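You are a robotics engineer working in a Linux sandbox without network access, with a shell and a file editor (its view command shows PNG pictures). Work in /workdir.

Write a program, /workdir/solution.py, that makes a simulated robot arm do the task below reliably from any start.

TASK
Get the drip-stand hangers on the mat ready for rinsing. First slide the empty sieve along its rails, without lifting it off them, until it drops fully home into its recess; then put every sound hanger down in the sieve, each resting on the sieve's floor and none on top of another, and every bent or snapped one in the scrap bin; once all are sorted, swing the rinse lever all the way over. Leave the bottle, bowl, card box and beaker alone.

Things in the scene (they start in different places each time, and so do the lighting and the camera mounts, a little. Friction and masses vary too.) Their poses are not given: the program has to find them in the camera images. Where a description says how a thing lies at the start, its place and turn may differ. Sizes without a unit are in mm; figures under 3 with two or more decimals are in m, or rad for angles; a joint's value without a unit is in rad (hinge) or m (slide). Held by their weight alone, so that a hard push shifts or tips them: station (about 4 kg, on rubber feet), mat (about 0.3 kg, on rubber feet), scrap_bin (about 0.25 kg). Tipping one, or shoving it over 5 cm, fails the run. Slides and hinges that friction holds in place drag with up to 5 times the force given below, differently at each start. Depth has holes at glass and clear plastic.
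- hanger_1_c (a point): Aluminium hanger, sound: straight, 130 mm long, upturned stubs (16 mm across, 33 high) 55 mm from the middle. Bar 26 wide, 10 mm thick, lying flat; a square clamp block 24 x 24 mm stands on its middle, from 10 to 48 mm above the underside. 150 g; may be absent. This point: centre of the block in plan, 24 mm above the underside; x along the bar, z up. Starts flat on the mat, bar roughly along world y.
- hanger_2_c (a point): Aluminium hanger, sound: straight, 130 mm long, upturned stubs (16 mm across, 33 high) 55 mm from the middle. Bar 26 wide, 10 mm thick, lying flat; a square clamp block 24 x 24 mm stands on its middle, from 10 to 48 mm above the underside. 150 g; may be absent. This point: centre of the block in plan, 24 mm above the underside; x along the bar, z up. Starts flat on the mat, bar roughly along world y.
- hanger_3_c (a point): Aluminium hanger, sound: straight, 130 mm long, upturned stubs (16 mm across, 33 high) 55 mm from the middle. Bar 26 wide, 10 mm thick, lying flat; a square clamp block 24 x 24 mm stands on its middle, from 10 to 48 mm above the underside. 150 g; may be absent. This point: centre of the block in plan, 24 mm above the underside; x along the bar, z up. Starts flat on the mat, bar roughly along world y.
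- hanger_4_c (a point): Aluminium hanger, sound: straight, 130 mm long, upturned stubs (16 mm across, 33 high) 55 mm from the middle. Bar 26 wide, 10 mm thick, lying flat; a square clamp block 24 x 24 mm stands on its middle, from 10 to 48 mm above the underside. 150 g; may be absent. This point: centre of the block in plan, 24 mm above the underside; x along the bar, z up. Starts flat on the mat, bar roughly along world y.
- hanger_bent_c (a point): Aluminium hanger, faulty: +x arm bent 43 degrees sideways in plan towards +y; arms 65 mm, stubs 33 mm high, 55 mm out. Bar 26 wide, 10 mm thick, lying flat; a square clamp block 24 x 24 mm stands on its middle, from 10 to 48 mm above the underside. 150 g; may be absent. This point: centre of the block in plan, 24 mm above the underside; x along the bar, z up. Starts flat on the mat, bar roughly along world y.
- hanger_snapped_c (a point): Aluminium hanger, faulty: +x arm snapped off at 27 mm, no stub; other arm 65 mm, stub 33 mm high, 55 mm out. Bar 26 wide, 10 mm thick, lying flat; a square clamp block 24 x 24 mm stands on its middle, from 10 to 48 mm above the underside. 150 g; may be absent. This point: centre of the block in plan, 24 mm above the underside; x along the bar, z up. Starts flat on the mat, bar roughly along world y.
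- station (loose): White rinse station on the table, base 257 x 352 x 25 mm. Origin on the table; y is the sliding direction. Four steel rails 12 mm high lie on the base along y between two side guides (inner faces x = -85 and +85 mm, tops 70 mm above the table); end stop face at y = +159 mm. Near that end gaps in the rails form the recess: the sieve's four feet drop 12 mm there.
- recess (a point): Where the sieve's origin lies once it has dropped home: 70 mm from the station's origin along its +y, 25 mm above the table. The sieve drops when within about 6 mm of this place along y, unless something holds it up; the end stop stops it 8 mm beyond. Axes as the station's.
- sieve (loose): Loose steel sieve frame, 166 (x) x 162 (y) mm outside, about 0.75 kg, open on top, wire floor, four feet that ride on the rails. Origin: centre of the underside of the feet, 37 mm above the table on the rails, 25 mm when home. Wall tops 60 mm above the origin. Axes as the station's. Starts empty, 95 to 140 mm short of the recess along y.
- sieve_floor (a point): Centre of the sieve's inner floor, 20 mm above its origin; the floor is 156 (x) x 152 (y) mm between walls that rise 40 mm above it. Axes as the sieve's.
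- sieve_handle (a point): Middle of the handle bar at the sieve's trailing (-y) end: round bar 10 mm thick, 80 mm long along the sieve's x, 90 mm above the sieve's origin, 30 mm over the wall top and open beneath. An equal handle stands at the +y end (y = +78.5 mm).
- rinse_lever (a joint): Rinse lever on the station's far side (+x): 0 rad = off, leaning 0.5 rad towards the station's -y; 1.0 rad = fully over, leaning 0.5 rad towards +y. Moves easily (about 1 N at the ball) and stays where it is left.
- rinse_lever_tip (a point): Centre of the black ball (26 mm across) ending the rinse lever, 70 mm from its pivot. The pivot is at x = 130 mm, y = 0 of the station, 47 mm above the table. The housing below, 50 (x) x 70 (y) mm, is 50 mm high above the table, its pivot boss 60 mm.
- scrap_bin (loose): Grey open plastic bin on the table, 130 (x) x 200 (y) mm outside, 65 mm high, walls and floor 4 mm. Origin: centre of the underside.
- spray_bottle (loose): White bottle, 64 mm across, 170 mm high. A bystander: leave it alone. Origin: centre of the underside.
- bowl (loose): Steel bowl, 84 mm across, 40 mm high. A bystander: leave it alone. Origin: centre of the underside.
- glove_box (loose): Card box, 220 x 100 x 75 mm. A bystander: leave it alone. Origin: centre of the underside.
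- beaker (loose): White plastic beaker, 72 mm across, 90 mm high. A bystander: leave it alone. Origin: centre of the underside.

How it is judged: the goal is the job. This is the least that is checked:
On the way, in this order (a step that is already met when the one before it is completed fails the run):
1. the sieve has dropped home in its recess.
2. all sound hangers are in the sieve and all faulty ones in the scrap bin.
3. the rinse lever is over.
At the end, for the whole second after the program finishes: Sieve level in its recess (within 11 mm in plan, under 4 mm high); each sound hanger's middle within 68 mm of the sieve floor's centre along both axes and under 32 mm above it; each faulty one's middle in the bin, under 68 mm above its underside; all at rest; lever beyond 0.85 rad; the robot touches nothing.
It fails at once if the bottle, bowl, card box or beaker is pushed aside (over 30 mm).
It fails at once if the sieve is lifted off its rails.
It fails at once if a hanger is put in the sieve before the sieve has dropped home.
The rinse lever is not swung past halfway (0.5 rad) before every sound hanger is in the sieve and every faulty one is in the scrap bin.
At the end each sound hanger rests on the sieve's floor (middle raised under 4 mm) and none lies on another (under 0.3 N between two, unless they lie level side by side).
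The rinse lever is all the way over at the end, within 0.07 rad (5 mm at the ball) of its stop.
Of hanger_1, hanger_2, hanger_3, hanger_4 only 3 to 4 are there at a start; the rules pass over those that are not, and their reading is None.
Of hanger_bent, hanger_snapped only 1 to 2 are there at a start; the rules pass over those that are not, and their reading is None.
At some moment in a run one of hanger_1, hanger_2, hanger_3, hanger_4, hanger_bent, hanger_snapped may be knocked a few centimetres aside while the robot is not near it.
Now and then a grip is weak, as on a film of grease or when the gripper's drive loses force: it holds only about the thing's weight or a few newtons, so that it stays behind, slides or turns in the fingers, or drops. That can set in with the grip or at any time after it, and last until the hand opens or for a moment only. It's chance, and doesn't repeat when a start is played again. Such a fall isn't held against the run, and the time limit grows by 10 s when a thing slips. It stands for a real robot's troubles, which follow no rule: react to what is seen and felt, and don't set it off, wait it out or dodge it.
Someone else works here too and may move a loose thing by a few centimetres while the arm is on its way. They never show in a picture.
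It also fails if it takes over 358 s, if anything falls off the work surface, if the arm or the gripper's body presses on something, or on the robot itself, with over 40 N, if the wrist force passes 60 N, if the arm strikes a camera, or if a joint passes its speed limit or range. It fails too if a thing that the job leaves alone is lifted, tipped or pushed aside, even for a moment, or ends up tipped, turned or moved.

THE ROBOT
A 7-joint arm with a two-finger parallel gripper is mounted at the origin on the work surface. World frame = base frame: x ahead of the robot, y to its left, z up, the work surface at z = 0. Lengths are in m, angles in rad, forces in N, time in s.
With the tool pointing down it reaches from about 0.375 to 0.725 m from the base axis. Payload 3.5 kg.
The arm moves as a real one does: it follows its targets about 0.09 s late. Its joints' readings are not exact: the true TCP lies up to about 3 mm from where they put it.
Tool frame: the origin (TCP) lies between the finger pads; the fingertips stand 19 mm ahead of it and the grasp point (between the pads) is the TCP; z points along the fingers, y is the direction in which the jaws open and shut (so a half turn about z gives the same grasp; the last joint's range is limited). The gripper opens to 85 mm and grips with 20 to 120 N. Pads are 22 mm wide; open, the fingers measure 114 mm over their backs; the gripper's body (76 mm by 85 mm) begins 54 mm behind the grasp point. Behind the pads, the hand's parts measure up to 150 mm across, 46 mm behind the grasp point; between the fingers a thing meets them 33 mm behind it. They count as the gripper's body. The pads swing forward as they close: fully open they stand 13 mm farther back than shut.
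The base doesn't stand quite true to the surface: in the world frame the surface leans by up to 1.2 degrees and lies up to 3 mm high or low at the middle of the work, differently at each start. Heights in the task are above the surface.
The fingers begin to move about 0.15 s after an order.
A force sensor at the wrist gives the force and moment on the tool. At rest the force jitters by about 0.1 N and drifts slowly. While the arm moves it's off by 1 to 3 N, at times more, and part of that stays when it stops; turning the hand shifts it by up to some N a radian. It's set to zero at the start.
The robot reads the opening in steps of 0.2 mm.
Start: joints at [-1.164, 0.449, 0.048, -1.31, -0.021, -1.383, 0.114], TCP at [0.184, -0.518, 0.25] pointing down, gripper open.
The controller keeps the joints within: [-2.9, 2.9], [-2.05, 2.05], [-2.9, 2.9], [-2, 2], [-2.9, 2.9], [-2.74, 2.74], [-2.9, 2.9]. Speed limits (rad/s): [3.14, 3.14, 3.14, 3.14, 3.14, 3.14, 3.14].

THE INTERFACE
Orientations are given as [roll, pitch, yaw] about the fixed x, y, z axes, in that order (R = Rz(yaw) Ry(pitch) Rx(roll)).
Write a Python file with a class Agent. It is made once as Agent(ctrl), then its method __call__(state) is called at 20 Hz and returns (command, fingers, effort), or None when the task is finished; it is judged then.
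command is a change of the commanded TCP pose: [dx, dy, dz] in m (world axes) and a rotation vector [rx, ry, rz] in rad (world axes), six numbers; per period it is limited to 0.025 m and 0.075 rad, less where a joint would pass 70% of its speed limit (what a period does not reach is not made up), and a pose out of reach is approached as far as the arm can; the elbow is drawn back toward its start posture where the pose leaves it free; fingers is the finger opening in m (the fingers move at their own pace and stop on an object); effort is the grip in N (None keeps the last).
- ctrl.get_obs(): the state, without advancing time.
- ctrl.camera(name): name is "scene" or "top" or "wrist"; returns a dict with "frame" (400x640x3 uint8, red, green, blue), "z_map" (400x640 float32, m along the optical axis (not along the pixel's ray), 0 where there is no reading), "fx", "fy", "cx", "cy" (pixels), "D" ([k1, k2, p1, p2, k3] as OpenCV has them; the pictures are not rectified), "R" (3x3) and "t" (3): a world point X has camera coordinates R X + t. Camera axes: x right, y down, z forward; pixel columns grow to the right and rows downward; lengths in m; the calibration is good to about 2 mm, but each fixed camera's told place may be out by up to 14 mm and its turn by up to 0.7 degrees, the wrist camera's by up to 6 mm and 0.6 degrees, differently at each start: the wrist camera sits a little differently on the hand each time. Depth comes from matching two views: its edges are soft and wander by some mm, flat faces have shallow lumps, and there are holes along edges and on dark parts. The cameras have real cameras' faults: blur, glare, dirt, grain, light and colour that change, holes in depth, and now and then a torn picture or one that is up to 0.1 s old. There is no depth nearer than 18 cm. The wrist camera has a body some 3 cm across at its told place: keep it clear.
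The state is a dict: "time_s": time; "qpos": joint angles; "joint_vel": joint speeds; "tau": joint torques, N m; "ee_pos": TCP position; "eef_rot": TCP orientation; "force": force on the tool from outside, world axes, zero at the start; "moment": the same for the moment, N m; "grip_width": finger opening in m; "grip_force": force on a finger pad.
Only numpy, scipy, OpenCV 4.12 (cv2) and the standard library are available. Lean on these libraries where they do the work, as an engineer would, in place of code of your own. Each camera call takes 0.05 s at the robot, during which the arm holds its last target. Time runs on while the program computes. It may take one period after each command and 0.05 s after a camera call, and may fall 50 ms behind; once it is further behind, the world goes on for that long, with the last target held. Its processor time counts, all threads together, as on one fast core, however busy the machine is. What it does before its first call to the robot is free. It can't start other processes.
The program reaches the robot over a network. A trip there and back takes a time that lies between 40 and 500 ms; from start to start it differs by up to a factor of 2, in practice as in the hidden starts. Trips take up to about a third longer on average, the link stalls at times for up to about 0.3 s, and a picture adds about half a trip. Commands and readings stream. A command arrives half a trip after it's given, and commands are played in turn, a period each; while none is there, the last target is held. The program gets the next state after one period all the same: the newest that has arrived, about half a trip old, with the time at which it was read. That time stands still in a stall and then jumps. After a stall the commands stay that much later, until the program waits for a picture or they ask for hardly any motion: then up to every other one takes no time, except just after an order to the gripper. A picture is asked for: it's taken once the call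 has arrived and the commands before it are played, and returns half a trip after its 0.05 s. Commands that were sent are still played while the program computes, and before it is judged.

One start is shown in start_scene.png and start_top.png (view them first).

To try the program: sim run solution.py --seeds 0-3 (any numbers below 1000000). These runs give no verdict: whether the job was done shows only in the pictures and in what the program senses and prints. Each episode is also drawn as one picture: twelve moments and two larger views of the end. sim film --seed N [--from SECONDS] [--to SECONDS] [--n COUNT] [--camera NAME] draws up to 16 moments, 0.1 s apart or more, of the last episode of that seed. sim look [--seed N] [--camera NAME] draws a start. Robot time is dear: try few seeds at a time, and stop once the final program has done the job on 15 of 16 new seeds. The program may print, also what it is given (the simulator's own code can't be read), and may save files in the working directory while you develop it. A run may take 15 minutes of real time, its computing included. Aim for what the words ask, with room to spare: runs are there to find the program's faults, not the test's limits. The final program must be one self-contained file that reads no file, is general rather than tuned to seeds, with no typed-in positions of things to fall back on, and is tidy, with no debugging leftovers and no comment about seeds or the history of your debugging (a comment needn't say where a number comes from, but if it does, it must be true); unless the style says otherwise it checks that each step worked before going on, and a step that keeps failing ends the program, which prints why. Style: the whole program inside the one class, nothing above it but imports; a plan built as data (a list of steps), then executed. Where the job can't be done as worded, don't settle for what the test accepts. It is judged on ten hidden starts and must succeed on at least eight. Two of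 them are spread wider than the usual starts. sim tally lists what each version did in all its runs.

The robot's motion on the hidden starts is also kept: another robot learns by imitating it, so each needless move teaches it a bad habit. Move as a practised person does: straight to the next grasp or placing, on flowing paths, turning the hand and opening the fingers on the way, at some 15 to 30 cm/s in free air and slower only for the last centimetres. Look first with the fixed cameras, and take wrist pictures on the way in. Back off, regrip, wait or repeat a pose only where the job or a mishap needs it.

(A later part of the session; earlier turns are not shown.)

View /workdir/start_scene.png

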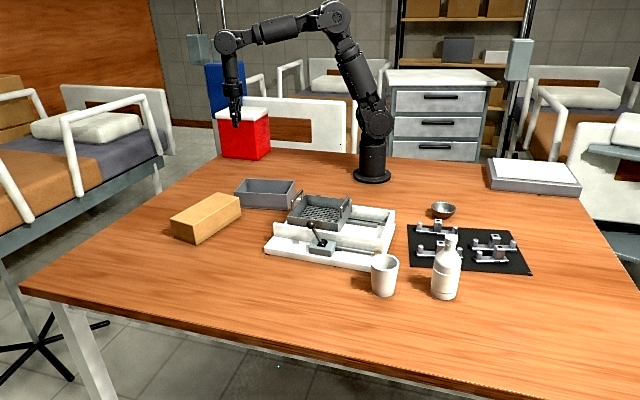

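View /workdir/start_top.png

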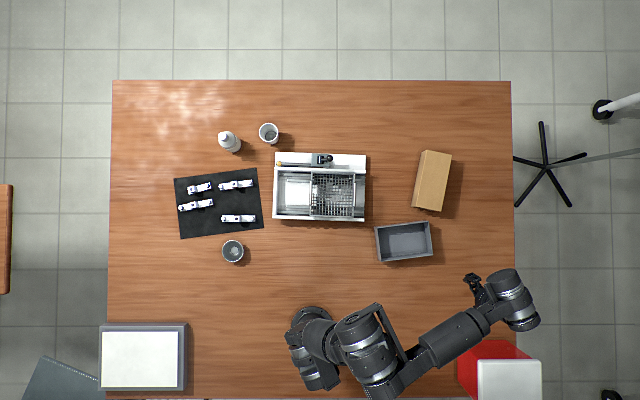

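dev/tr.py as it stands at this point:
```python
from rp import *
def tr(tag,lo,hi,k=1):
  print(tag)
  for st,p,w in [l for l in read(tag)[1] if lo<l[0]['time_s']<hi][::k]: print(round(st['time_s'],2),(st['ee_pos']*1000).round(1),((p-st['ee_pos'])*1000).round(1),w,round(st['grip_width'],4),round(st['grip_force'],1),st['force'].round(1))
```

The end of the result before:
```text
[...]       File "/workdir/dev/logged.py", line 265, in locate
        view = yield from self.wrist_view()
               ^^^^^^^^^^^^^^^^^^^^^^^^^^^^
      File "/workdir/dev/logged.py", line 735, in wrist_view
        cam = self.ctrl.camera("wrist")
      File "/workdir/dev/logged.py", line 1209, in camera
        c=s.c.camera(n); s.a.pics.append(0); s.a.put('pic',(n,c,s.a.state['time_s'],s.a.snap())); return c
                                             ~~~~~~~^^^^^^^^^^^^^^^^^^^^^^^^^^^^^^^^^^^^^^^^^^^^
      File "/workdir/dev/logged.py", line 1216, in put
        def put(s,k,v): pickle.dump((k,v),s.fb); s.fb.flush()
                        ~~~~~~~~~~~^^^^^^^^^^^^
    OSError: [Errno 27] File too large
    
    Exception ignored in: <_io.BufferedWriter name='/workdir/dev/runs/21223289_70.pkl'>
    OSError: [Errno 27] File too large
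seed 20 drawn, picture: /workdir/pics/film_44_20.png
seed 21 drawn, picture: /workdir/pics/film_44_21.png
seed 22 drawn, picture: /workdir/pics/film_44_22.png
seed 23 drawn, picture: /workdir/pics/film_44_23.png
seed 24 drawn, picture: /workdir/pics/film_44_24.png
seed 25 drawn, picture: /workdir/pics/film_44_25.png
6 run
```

```bash
cd /workdir/dev; grep -E "grasp|berth|sag" runs/21092871_91.txt|cut -c1-100;  awk '$1>17.9&&$1<42 && $(NF-5)+0>=0' runs/21223289_70.txt | awk '{print}' | grep -E " 0\.[5-9][0-9]* 0\.[0-9]+ \[|station|grasp" | cut -c1-130 | head -40; python3 -c "
from tr import *
p=read('21223289_70')[0];print([(k,x[0],round(x[2],1)) for k,x in enumerate(p)][:14])
q=read('21092812_87')[0];k=[k for k,x in enumerate(q) if 70.6<x[2]<77.2];print(k)
cv2.imwrite('a.png',np.vstack([show(x[1]) for x in (p[5],p[7],q[k[0]],read('21092871_91')[0][-1])]))
"
```

View /workdir/dev/a.png

View /workdir/pics/film_44_21.png

```text
12.8 grasp (array([0.4465, 0.4392, 0.033 ]), array([180.,   0.,  11.]), (0.024, 0.046))
14.9 berth [ 6.7 -0.1 39. ] [180.  -1.  -4.] 0.015 .................................................
21.2 grasp (array([0.4328, 0.0276, 0.0335]), array([180.,  17.,  42.]), (0.048, 0.058))
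23.9 berth [-1.3 -0.1 32.6] [180. -30.  86.] 0.015 .................................................
27.5 berth [-1.3 -0.1 32.6] [180. -30.  88.] 0.015 .................................................
27.5 sag 0.005
19.5   fit 5 sieve [473.   70.6  23.3] [0.4 0.7 5.3] 0.62 0.0 [ 1.3 -0.9  0.8]
19.5   fit 5 station [480.2  -1.6  -2. ] [0.4 0.8 4.6] 0.37 0.0 [  0.9 -72.7 -24.8]
19.5 station True [-1.8 72.7 24.8]
19.5   fit 5 bent [502.5  78.1  54.5] [ 68.2  27.1 123.2] 0.94 0.05 [29.8  4.9 31.5]
19.5   fit 5 bent [502.3  78.   54.5] [ 68.6  27.1 123.5] 0.94 0.05 [29.5  4.9 31.5]
19.5   fit 5 bent [502.3  78.   54.5] [ 68.5  27.  123.4] 0.94 0.05 [29.6  4.9 31.5]
19.5   fit 5 bent [502.3  77.9  54.5] [ 68.6  27.2 123.4] 0.94 0.05 [29.5  4.8 31.5]
19.5   fit 5 bent [502.4  77.9  54.6] [ 68.6  27.1 123.4] 0.94 0.05 [29.6  4.8 31.6]
19.5   fit 5 bent [503.2  82.2  54.8] [ 69.1  26.5 123.1] 0.77 0.12 [30.8  9.  31.8]
21.7   fit 6 sieve [471.9  70.5  22.2] [0.4 0.6 5.1] 0.73 0.0 [-1.1  0.1 -1.1]
21.7   fit 6 station [478.5  -1.9  -3.1] [0.4 0.8 4.9] 0.32 0.0 [  0.4 -72.9 -24.9]
21.7 station True [-0.7 72.9 24.8]
21.7   fit 6 bent [501.4  78.2  53.4] [ 68.1  27.  123.4] 0.89 0.06 [29.7  5.3 31.5]
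21.7   fit 6 bent [501.4  78.2  53.4] [ 68.1  27.  123.4] 0.89 0.06 [29.7  5.3 31.5]
21.7   fit 6 bent [501.4  78.2  53.4] [ 68.   27.1 123.3] 0.89 0.06 [29.8  5.3 31.4]
21.7   fit 6 bent [501.3  78.2  53.3] [ 68.3  27.1 123.4] 0.89 0.06 [29.7  5.2 31.3]
21.7   fit 6 bent [501.3  78.2  53.4] [ 68.3  27.  123.5] 0.89 0.06 [29.7  5.2 31.4]
21.7   fit 6 bent [504.6  81.8  54.9] [ 68.6  26.5 122.9] 0.51 0.39 [33.2  8.5 33. ]
21.7   fit 6 bent [501.4  78.2  53.4] [ 68.2  27.1 123.4] 0.88 0.06 [29.7  5.2 31.4]
21.7   fit 6 bent [501.4  78.2  53.3] [ 68.2  27.1 123.4] 0.89 0.06 [29.7  5.2 31.4]
21.7 grasp (array([0.5099, 0.0938, 0.0776]), array([-160.,  -16.,  -52.]), (0.048, 0.058))
[(0, 'wrist', 0.0), (1, 'top', 0.5), (2, 'wrist', 4.5), (3, 'wrist', 9.9), (4, 'wrist', 12.4), (5, 'wrist', 19.0), (6, 'wrist', 21.2), (7, 'wrist', 28.3), (8, 'wrist', 34.9), (9, 'wrist', 36.0), (10, 'wrist', 38.6), (11, 'wrist', 40.0), (12, 'top', 41.4), (13, 'wrist', 42.9)]
[18, 19, 20, 21]
awk: cmd. line:1: (FILENAME=runs/21223289_70.txt FNR=50) fatal: attempt to access field -2
```

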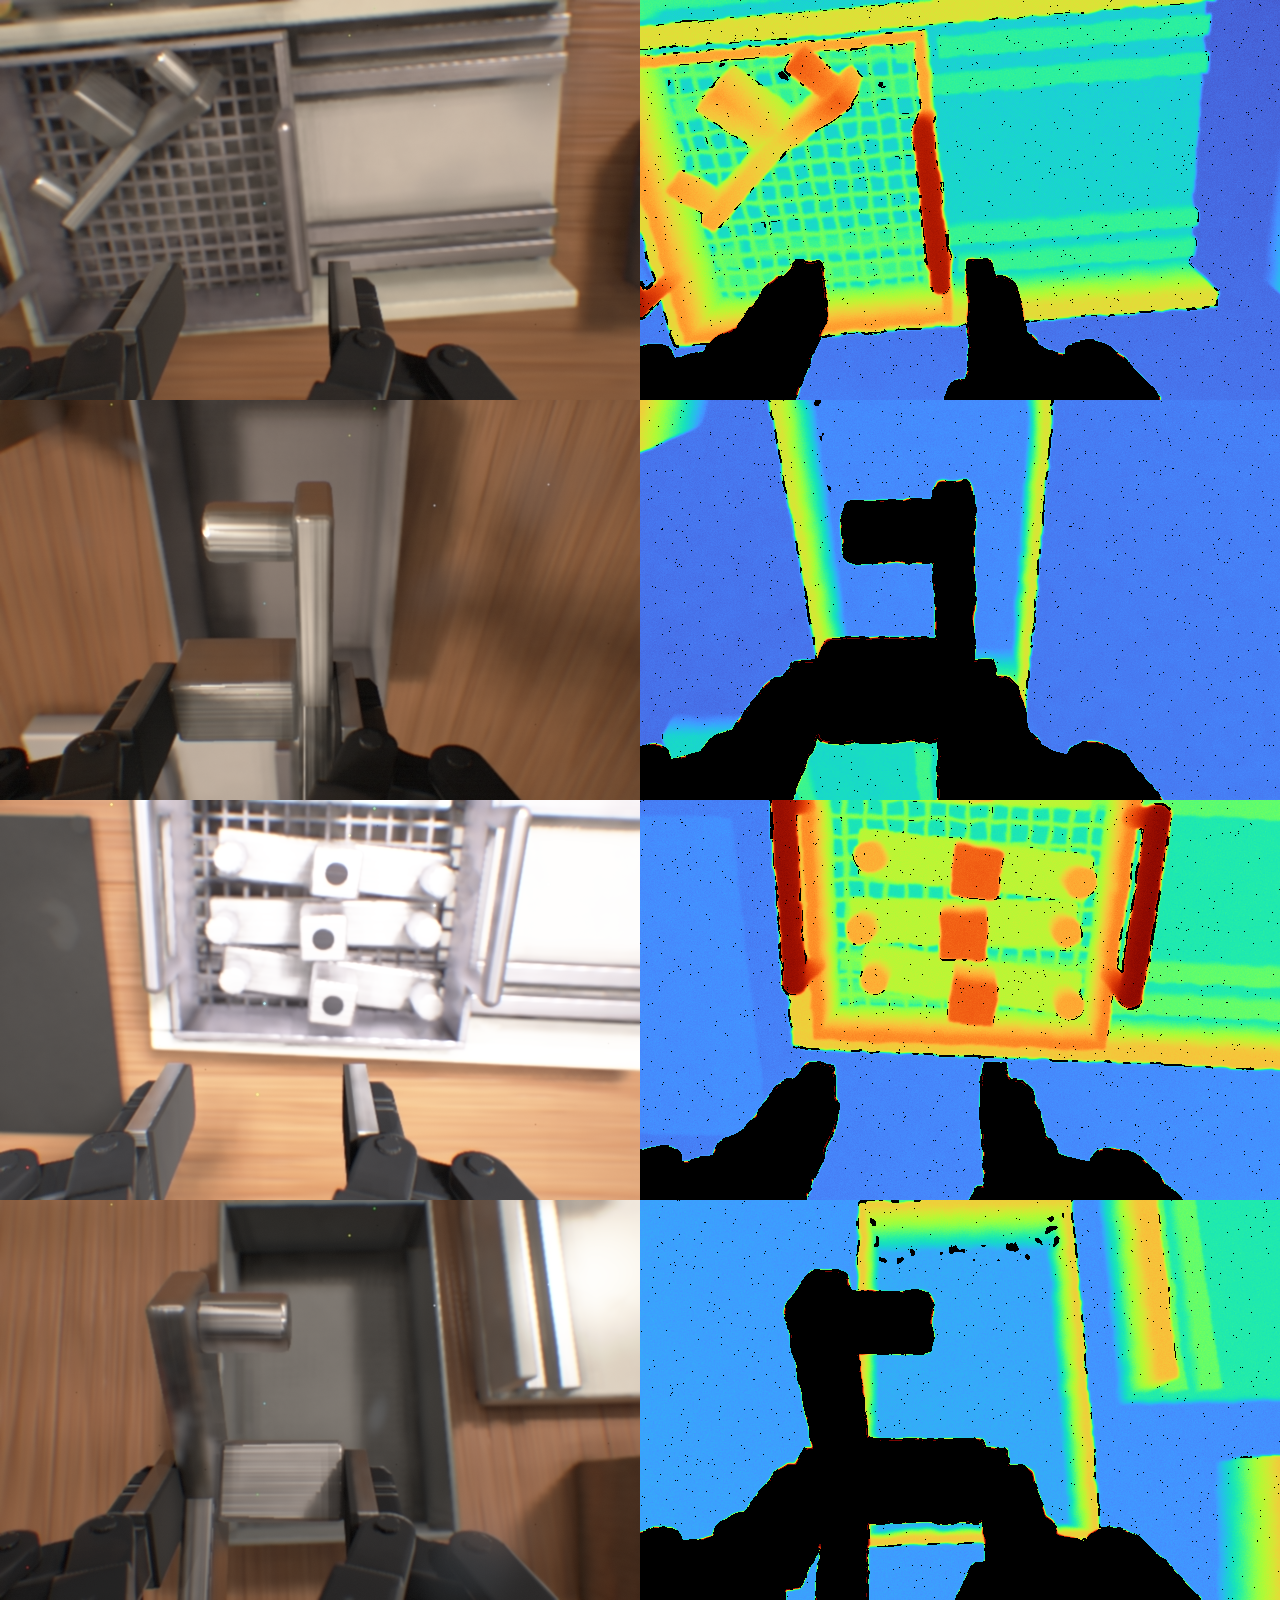

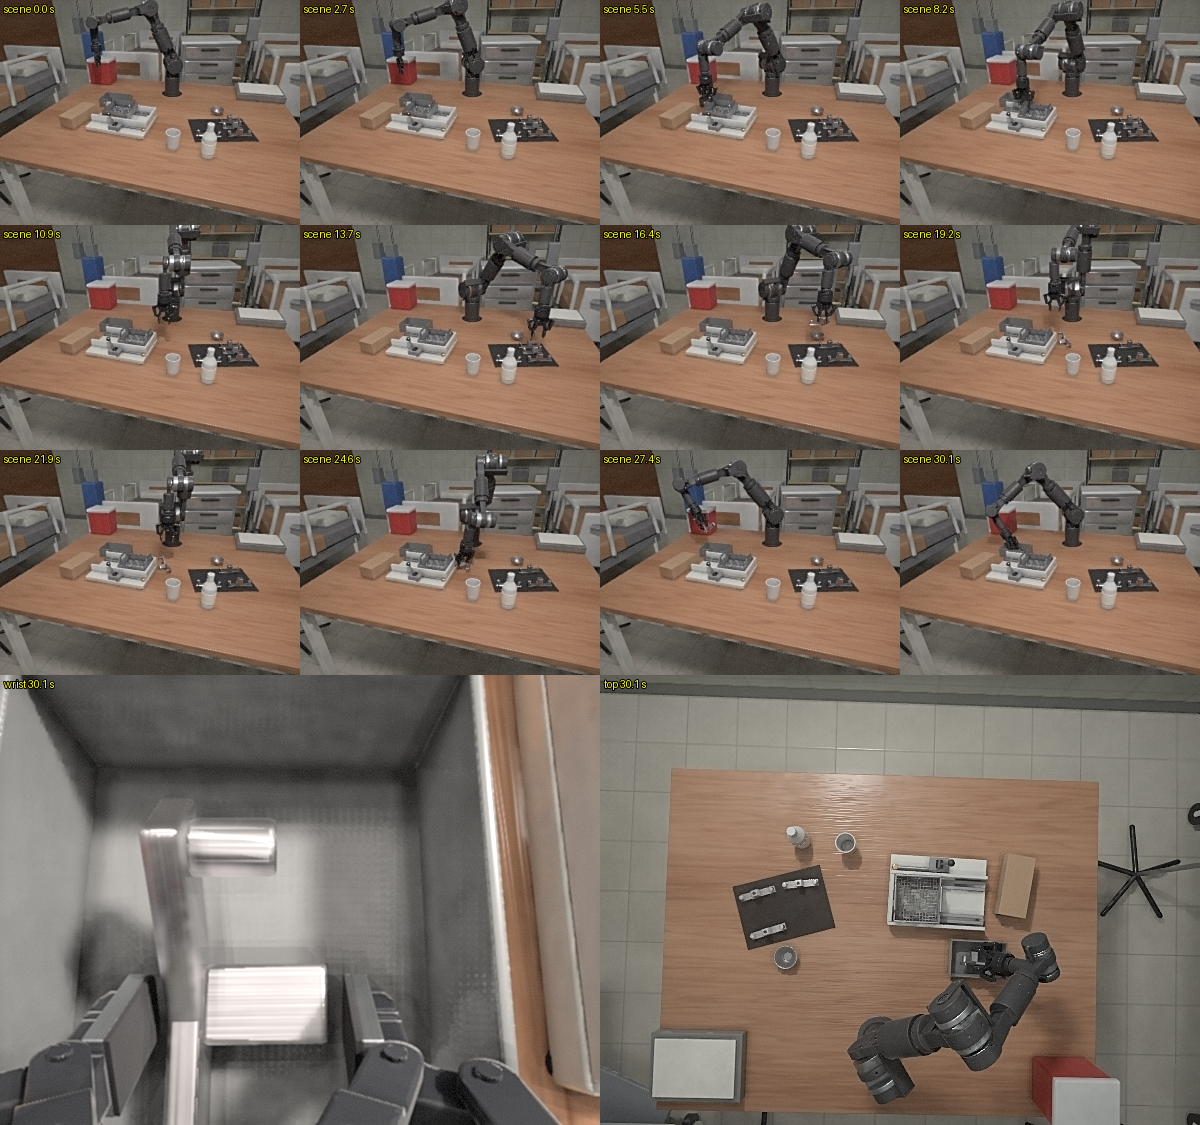

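```bash
cd /workdir/dev; head -1 runs/21223289_70.txt; awk '$1>22&&$1<44' runs/21223289_70.txt | cut -c1-130 | head -50; python3 -c "
from tr import *
p=read('21223289_70')[0]
cv2.imwrite('a.png',np.vstack([show(x[1]) for x in (p[4],p[8],p[10],p[12])]))
"
```

View /workdir/dev/a.png

```text
0.5 mount [ 0.0033 -0.0052  0.0005] ['sound [382.  304.    1.1] [  1.5  -0.  112. ]', 'sound [402.  468.   -0.9] [  1.4   0.2 104. ]', 'snapped [ 4.34e+02  3.24e+02 -3.00e-01] [  1.4  -0.2 120. ]', 'sound [458.  492.   -2.5] [  1.4   0.2 104. ]', 'bent [514.  344.   -2.4] [  1.4  -0.2 120. ]']
25.4 berth [  2.3 -20.2  34.6] [-180.   12.  -86.] 0.013 .........................................................................
28.9   fit 7 bin [ 453.4 -355.    -0.7] [-0.2  0.4  4.4] 0.48 0.0 [ -56.1 -422.3  -20.6]
28.9 berth [  2.8 -20.1  34.6] [180.  12. -86.] 0.013 ............................................................................
28.9 sag 0.0
35.5   fit 8 sound [398.2 310.2   0.8] [  2.4  -0.7 111. ] 0.35 0.02 [-51.7 245.1 -23.7]
35.5   fit 8 sound [416.6 479.5   1.5] [  1.2  -0.7 103.1] 0.46 0.01 [-18.2 412.1 -23.8]
35.5   fit 8 sound [480.  499.7   0.6] [-1.9 -0.7 98.2] 0.06 0.01 [ 46.7 426.6 -24.1]
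35.5   fit 8 snapped [452.5 333.4  33.1] [ 55.3 -45.8 -41.1] 0.12 0.47 [  4.1 263.6   9. ]
35.5   fit 8 snapped [406.9 321.6  47.1] [-87.7 -56.9 -92.1] 0.09 0.48 [-42.5 256.   22.5]
35.5   fit 8 snapped [445.3 333.8  51.7] [161.7 -56.9 -28. ] 0.06 0.45 [ -3.2 264.7  27.6]
35.5   fit 8 snapped [448.3 329.6  29.8] [-53.6 -44.1 -41.8] 0.13 0.27 [ -0.4 260.2   5.7]
35.5   fit 8 snapped [443.4 340.6  46.2] [130.4 -46.9 -30.9] 0.13 0.58 [ -4.5 271.7  22. ]
35.5   fit 8 snapped [446.8 328.4  31.8] [-71.4 -40.9 -37.9] 0.15 0.38 [ -2.  259.2   7.7]
35.5   fit 8 snapped [445.  332.7  28.6] [-62.2 -39.8 -36.2] 0.13 0.42 [ -3.4 263.5   4.5]
35.5   fit 8 snapped [448.2 325.8  30.3] [-58.7 -43.  -37.9] 0.16 0.22 [ -0.9 256.5   6.2]
35.5   fit 8 snapped [459.8 325.9 -11.4] [-151.8   31.1  125.2] 0.13 0.19 [ 11.2 255.1 -35.3]
35.5   fit 8 snapped [455.3 323.4 -14.5] [-163.7   35.3  131.1] 0.13 0.19 [  6.5 253.1 -38.4]
35.5   fit 8 snapped [473.  293.7 -18.4] [53.1 71.  92.4] 0.35 0.41 [ 21.5 221.9 -41.9]
35.5   fit 8 snapped [470.6 297.2  13.4] [-164.5  -54.   -88.4] 0.23 0.31 [ 19.1 225.9 -10.2]
35.5   fit 8 snapped [475.  287.4 -16.9] [40.6 80.2 79.9] 0.44 0.43 [ 22.9 215.5 -40.4]
35.5   fit 8 snapped [474.5 322.2   2. ] [-132.5    7.7  105.2] 0.26 0.13 [ 25.4 250.2 -21.7]
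35.5   fit 8 snapped [476.3 307.    7.4] [-127.9   -1.6  113. ] 0.34 0.25 [ 25.7 235.1 -16.2]
35.5   fit 8 snapped [471.9 325.3   3.6] [-134.2    2.7  110.2] 0.28 0.08 [ 23.  253.6 -20.1]
36.7   fit 9 sound [397.8 311.1   0.7] [  1.6  -0.6 111. ] 0.34 0.01 [-52.1 246.  -23.8]
36.7   fit 9 sound [416.4 479.6   1.5] [  1.4  -0.7 103.1] 0.48 0.0 [-18.4 412.2 -23.9]
36.7   fit 9 sound [4.789e+02 4.993e+02 1.000e-01] [-0.1 -0.5 98.1] 0.07 0.01 [ 45.6 426.3 -24.6]
36.7   fit 9 snapped [436.2 326.6  38.8] [-115.2  -43.9  -43.9] 0.16 0.24 [-12.8 258.3  14.6]
36.7   fit 9 snapped [416.9 309.9  42.5] [-79.1 -51.3 -78.6] 0.09 0.37 [-33.6 243.5  18.2]
36.7   fit 9 snapped [412.5 339.8   4.2] [122.   59.2 146.2] 0.16 0.29 [-34.9 273.4 -20.4]
36.7   fit 9 snapped [424.1 303.8  39.4] [-76.5 -47.8 -66.4] 0.09 0.4 [-26.9 236.7  15.2]
36.7   fit 9 snapped [443.  351.5  43. ] [ 99.9 -58.7 -21.1] 0.3 0.27 [ -3.9 282.6  18.7]
36.7   fit 9 snapped [451.8 342.2  39.8] [118.2 -45.8 -20.7] 0.11 0.38 [  4.1 272.5  15.7]
36.7   fit 9 snapped [446.7 346.2  28.8] [100.8 -36.9 -23.3] 0.11 0.28 [ -0.5 276.9   4.6]
36.7   fit 9 snapped [445.9 344.   49.2] [103.4 -57.  -26.6] 0.01 0.37 [ -1.7 274.9  25. ]
36.7   fit 9 snapped [464.8 294.2  13.9] [-148.6  -47.7  -91.5] 0.29 0.19 [ 13.1 223.4  -9.8]
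36.7   fit 9 snapped [468.1 294.3  16.4] [-151.6  -45.5 -104.6] 0.27 0.26 [ 16.3 223.2  -7.2]
36.7   fit 9 snapped [471.7 304.6 -17.5] [64.6 53.5 95.7] 0.36 0.34 [ 21.2 232.9 -41.2]
36.7   fit 9 snapped [478.2 297.   12.7] [132.5 -39.4 -52. ] 0.25 0.25 [ 26.7 225.  -10.8]
36.7   fit 9 snapped [477.8 318.6   3. ] [-132.2    7.1   97.4] 0.29 0.15 [ 28.2 246.4 -20.6]
36.7   fit 9 snapped [470.7 266.2  18.4] [-46.5 -35.3 -97.2] 0.29 0.53 [ 16.4 195.   -5. ]
36.7   fit 9 snapped [478.7 304.9   7.1] [-127.6   -0.3  104. ] 0.32 0.29 [ 27.9 232.7 -16.4]
36.7   fit 9 snapped [476.2 321.3   4.3] [-135.     2.5  101.8] 0.29 0.11 [ 27.  249.3 -19.4]
39.2   fit 10 sound [397.  310.5  -1.5] [  1.4  -0.5 110.9] 0.38 0.0 [-52.9 245.5 -26.1]
39.2   fit 10 sound [415.2 477.8  -0.6] [  1.7  -0.8 103.3] 0.13 0.01 [-19.8 410.5 -25.9]
39.2   fit 10 sound [454.6 347.4  -1.6] [ 17.7  16.9 -49.5] 0.27 0.53 [  7.8 277.1 -25.7]
39.2   fit 10 sound [455.9 346.7  -1.8] [-19.  -15.6 129.3] 0.29 0.53 [  9.  276.3 -25.9]
39.2   fit 10 sound [450.  340.9  -3. ] [ -6.8 -12.5 130.8] 0.32 0.46 [  2.7 271.1 -27.1]
39.2   fit 10 sound [441.7 352.1   0.9] [  7.7  20.7 -49.5] 0.21 0.51 [ -4.7 283.  -23.4]
39.2   fit 10 sound [447.5 340.8  -1.5] [ -3.3 -16.1 127.5] 0.32 0.44 [ 1.000e-01  2.712e+02 -2.560e+01]
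39.2   fit 10 sound [448.  339.7  -2.1] [  2.7  13.4 -52.9] 0.33 0.44 [  0.5 270.1 -26.2]
```

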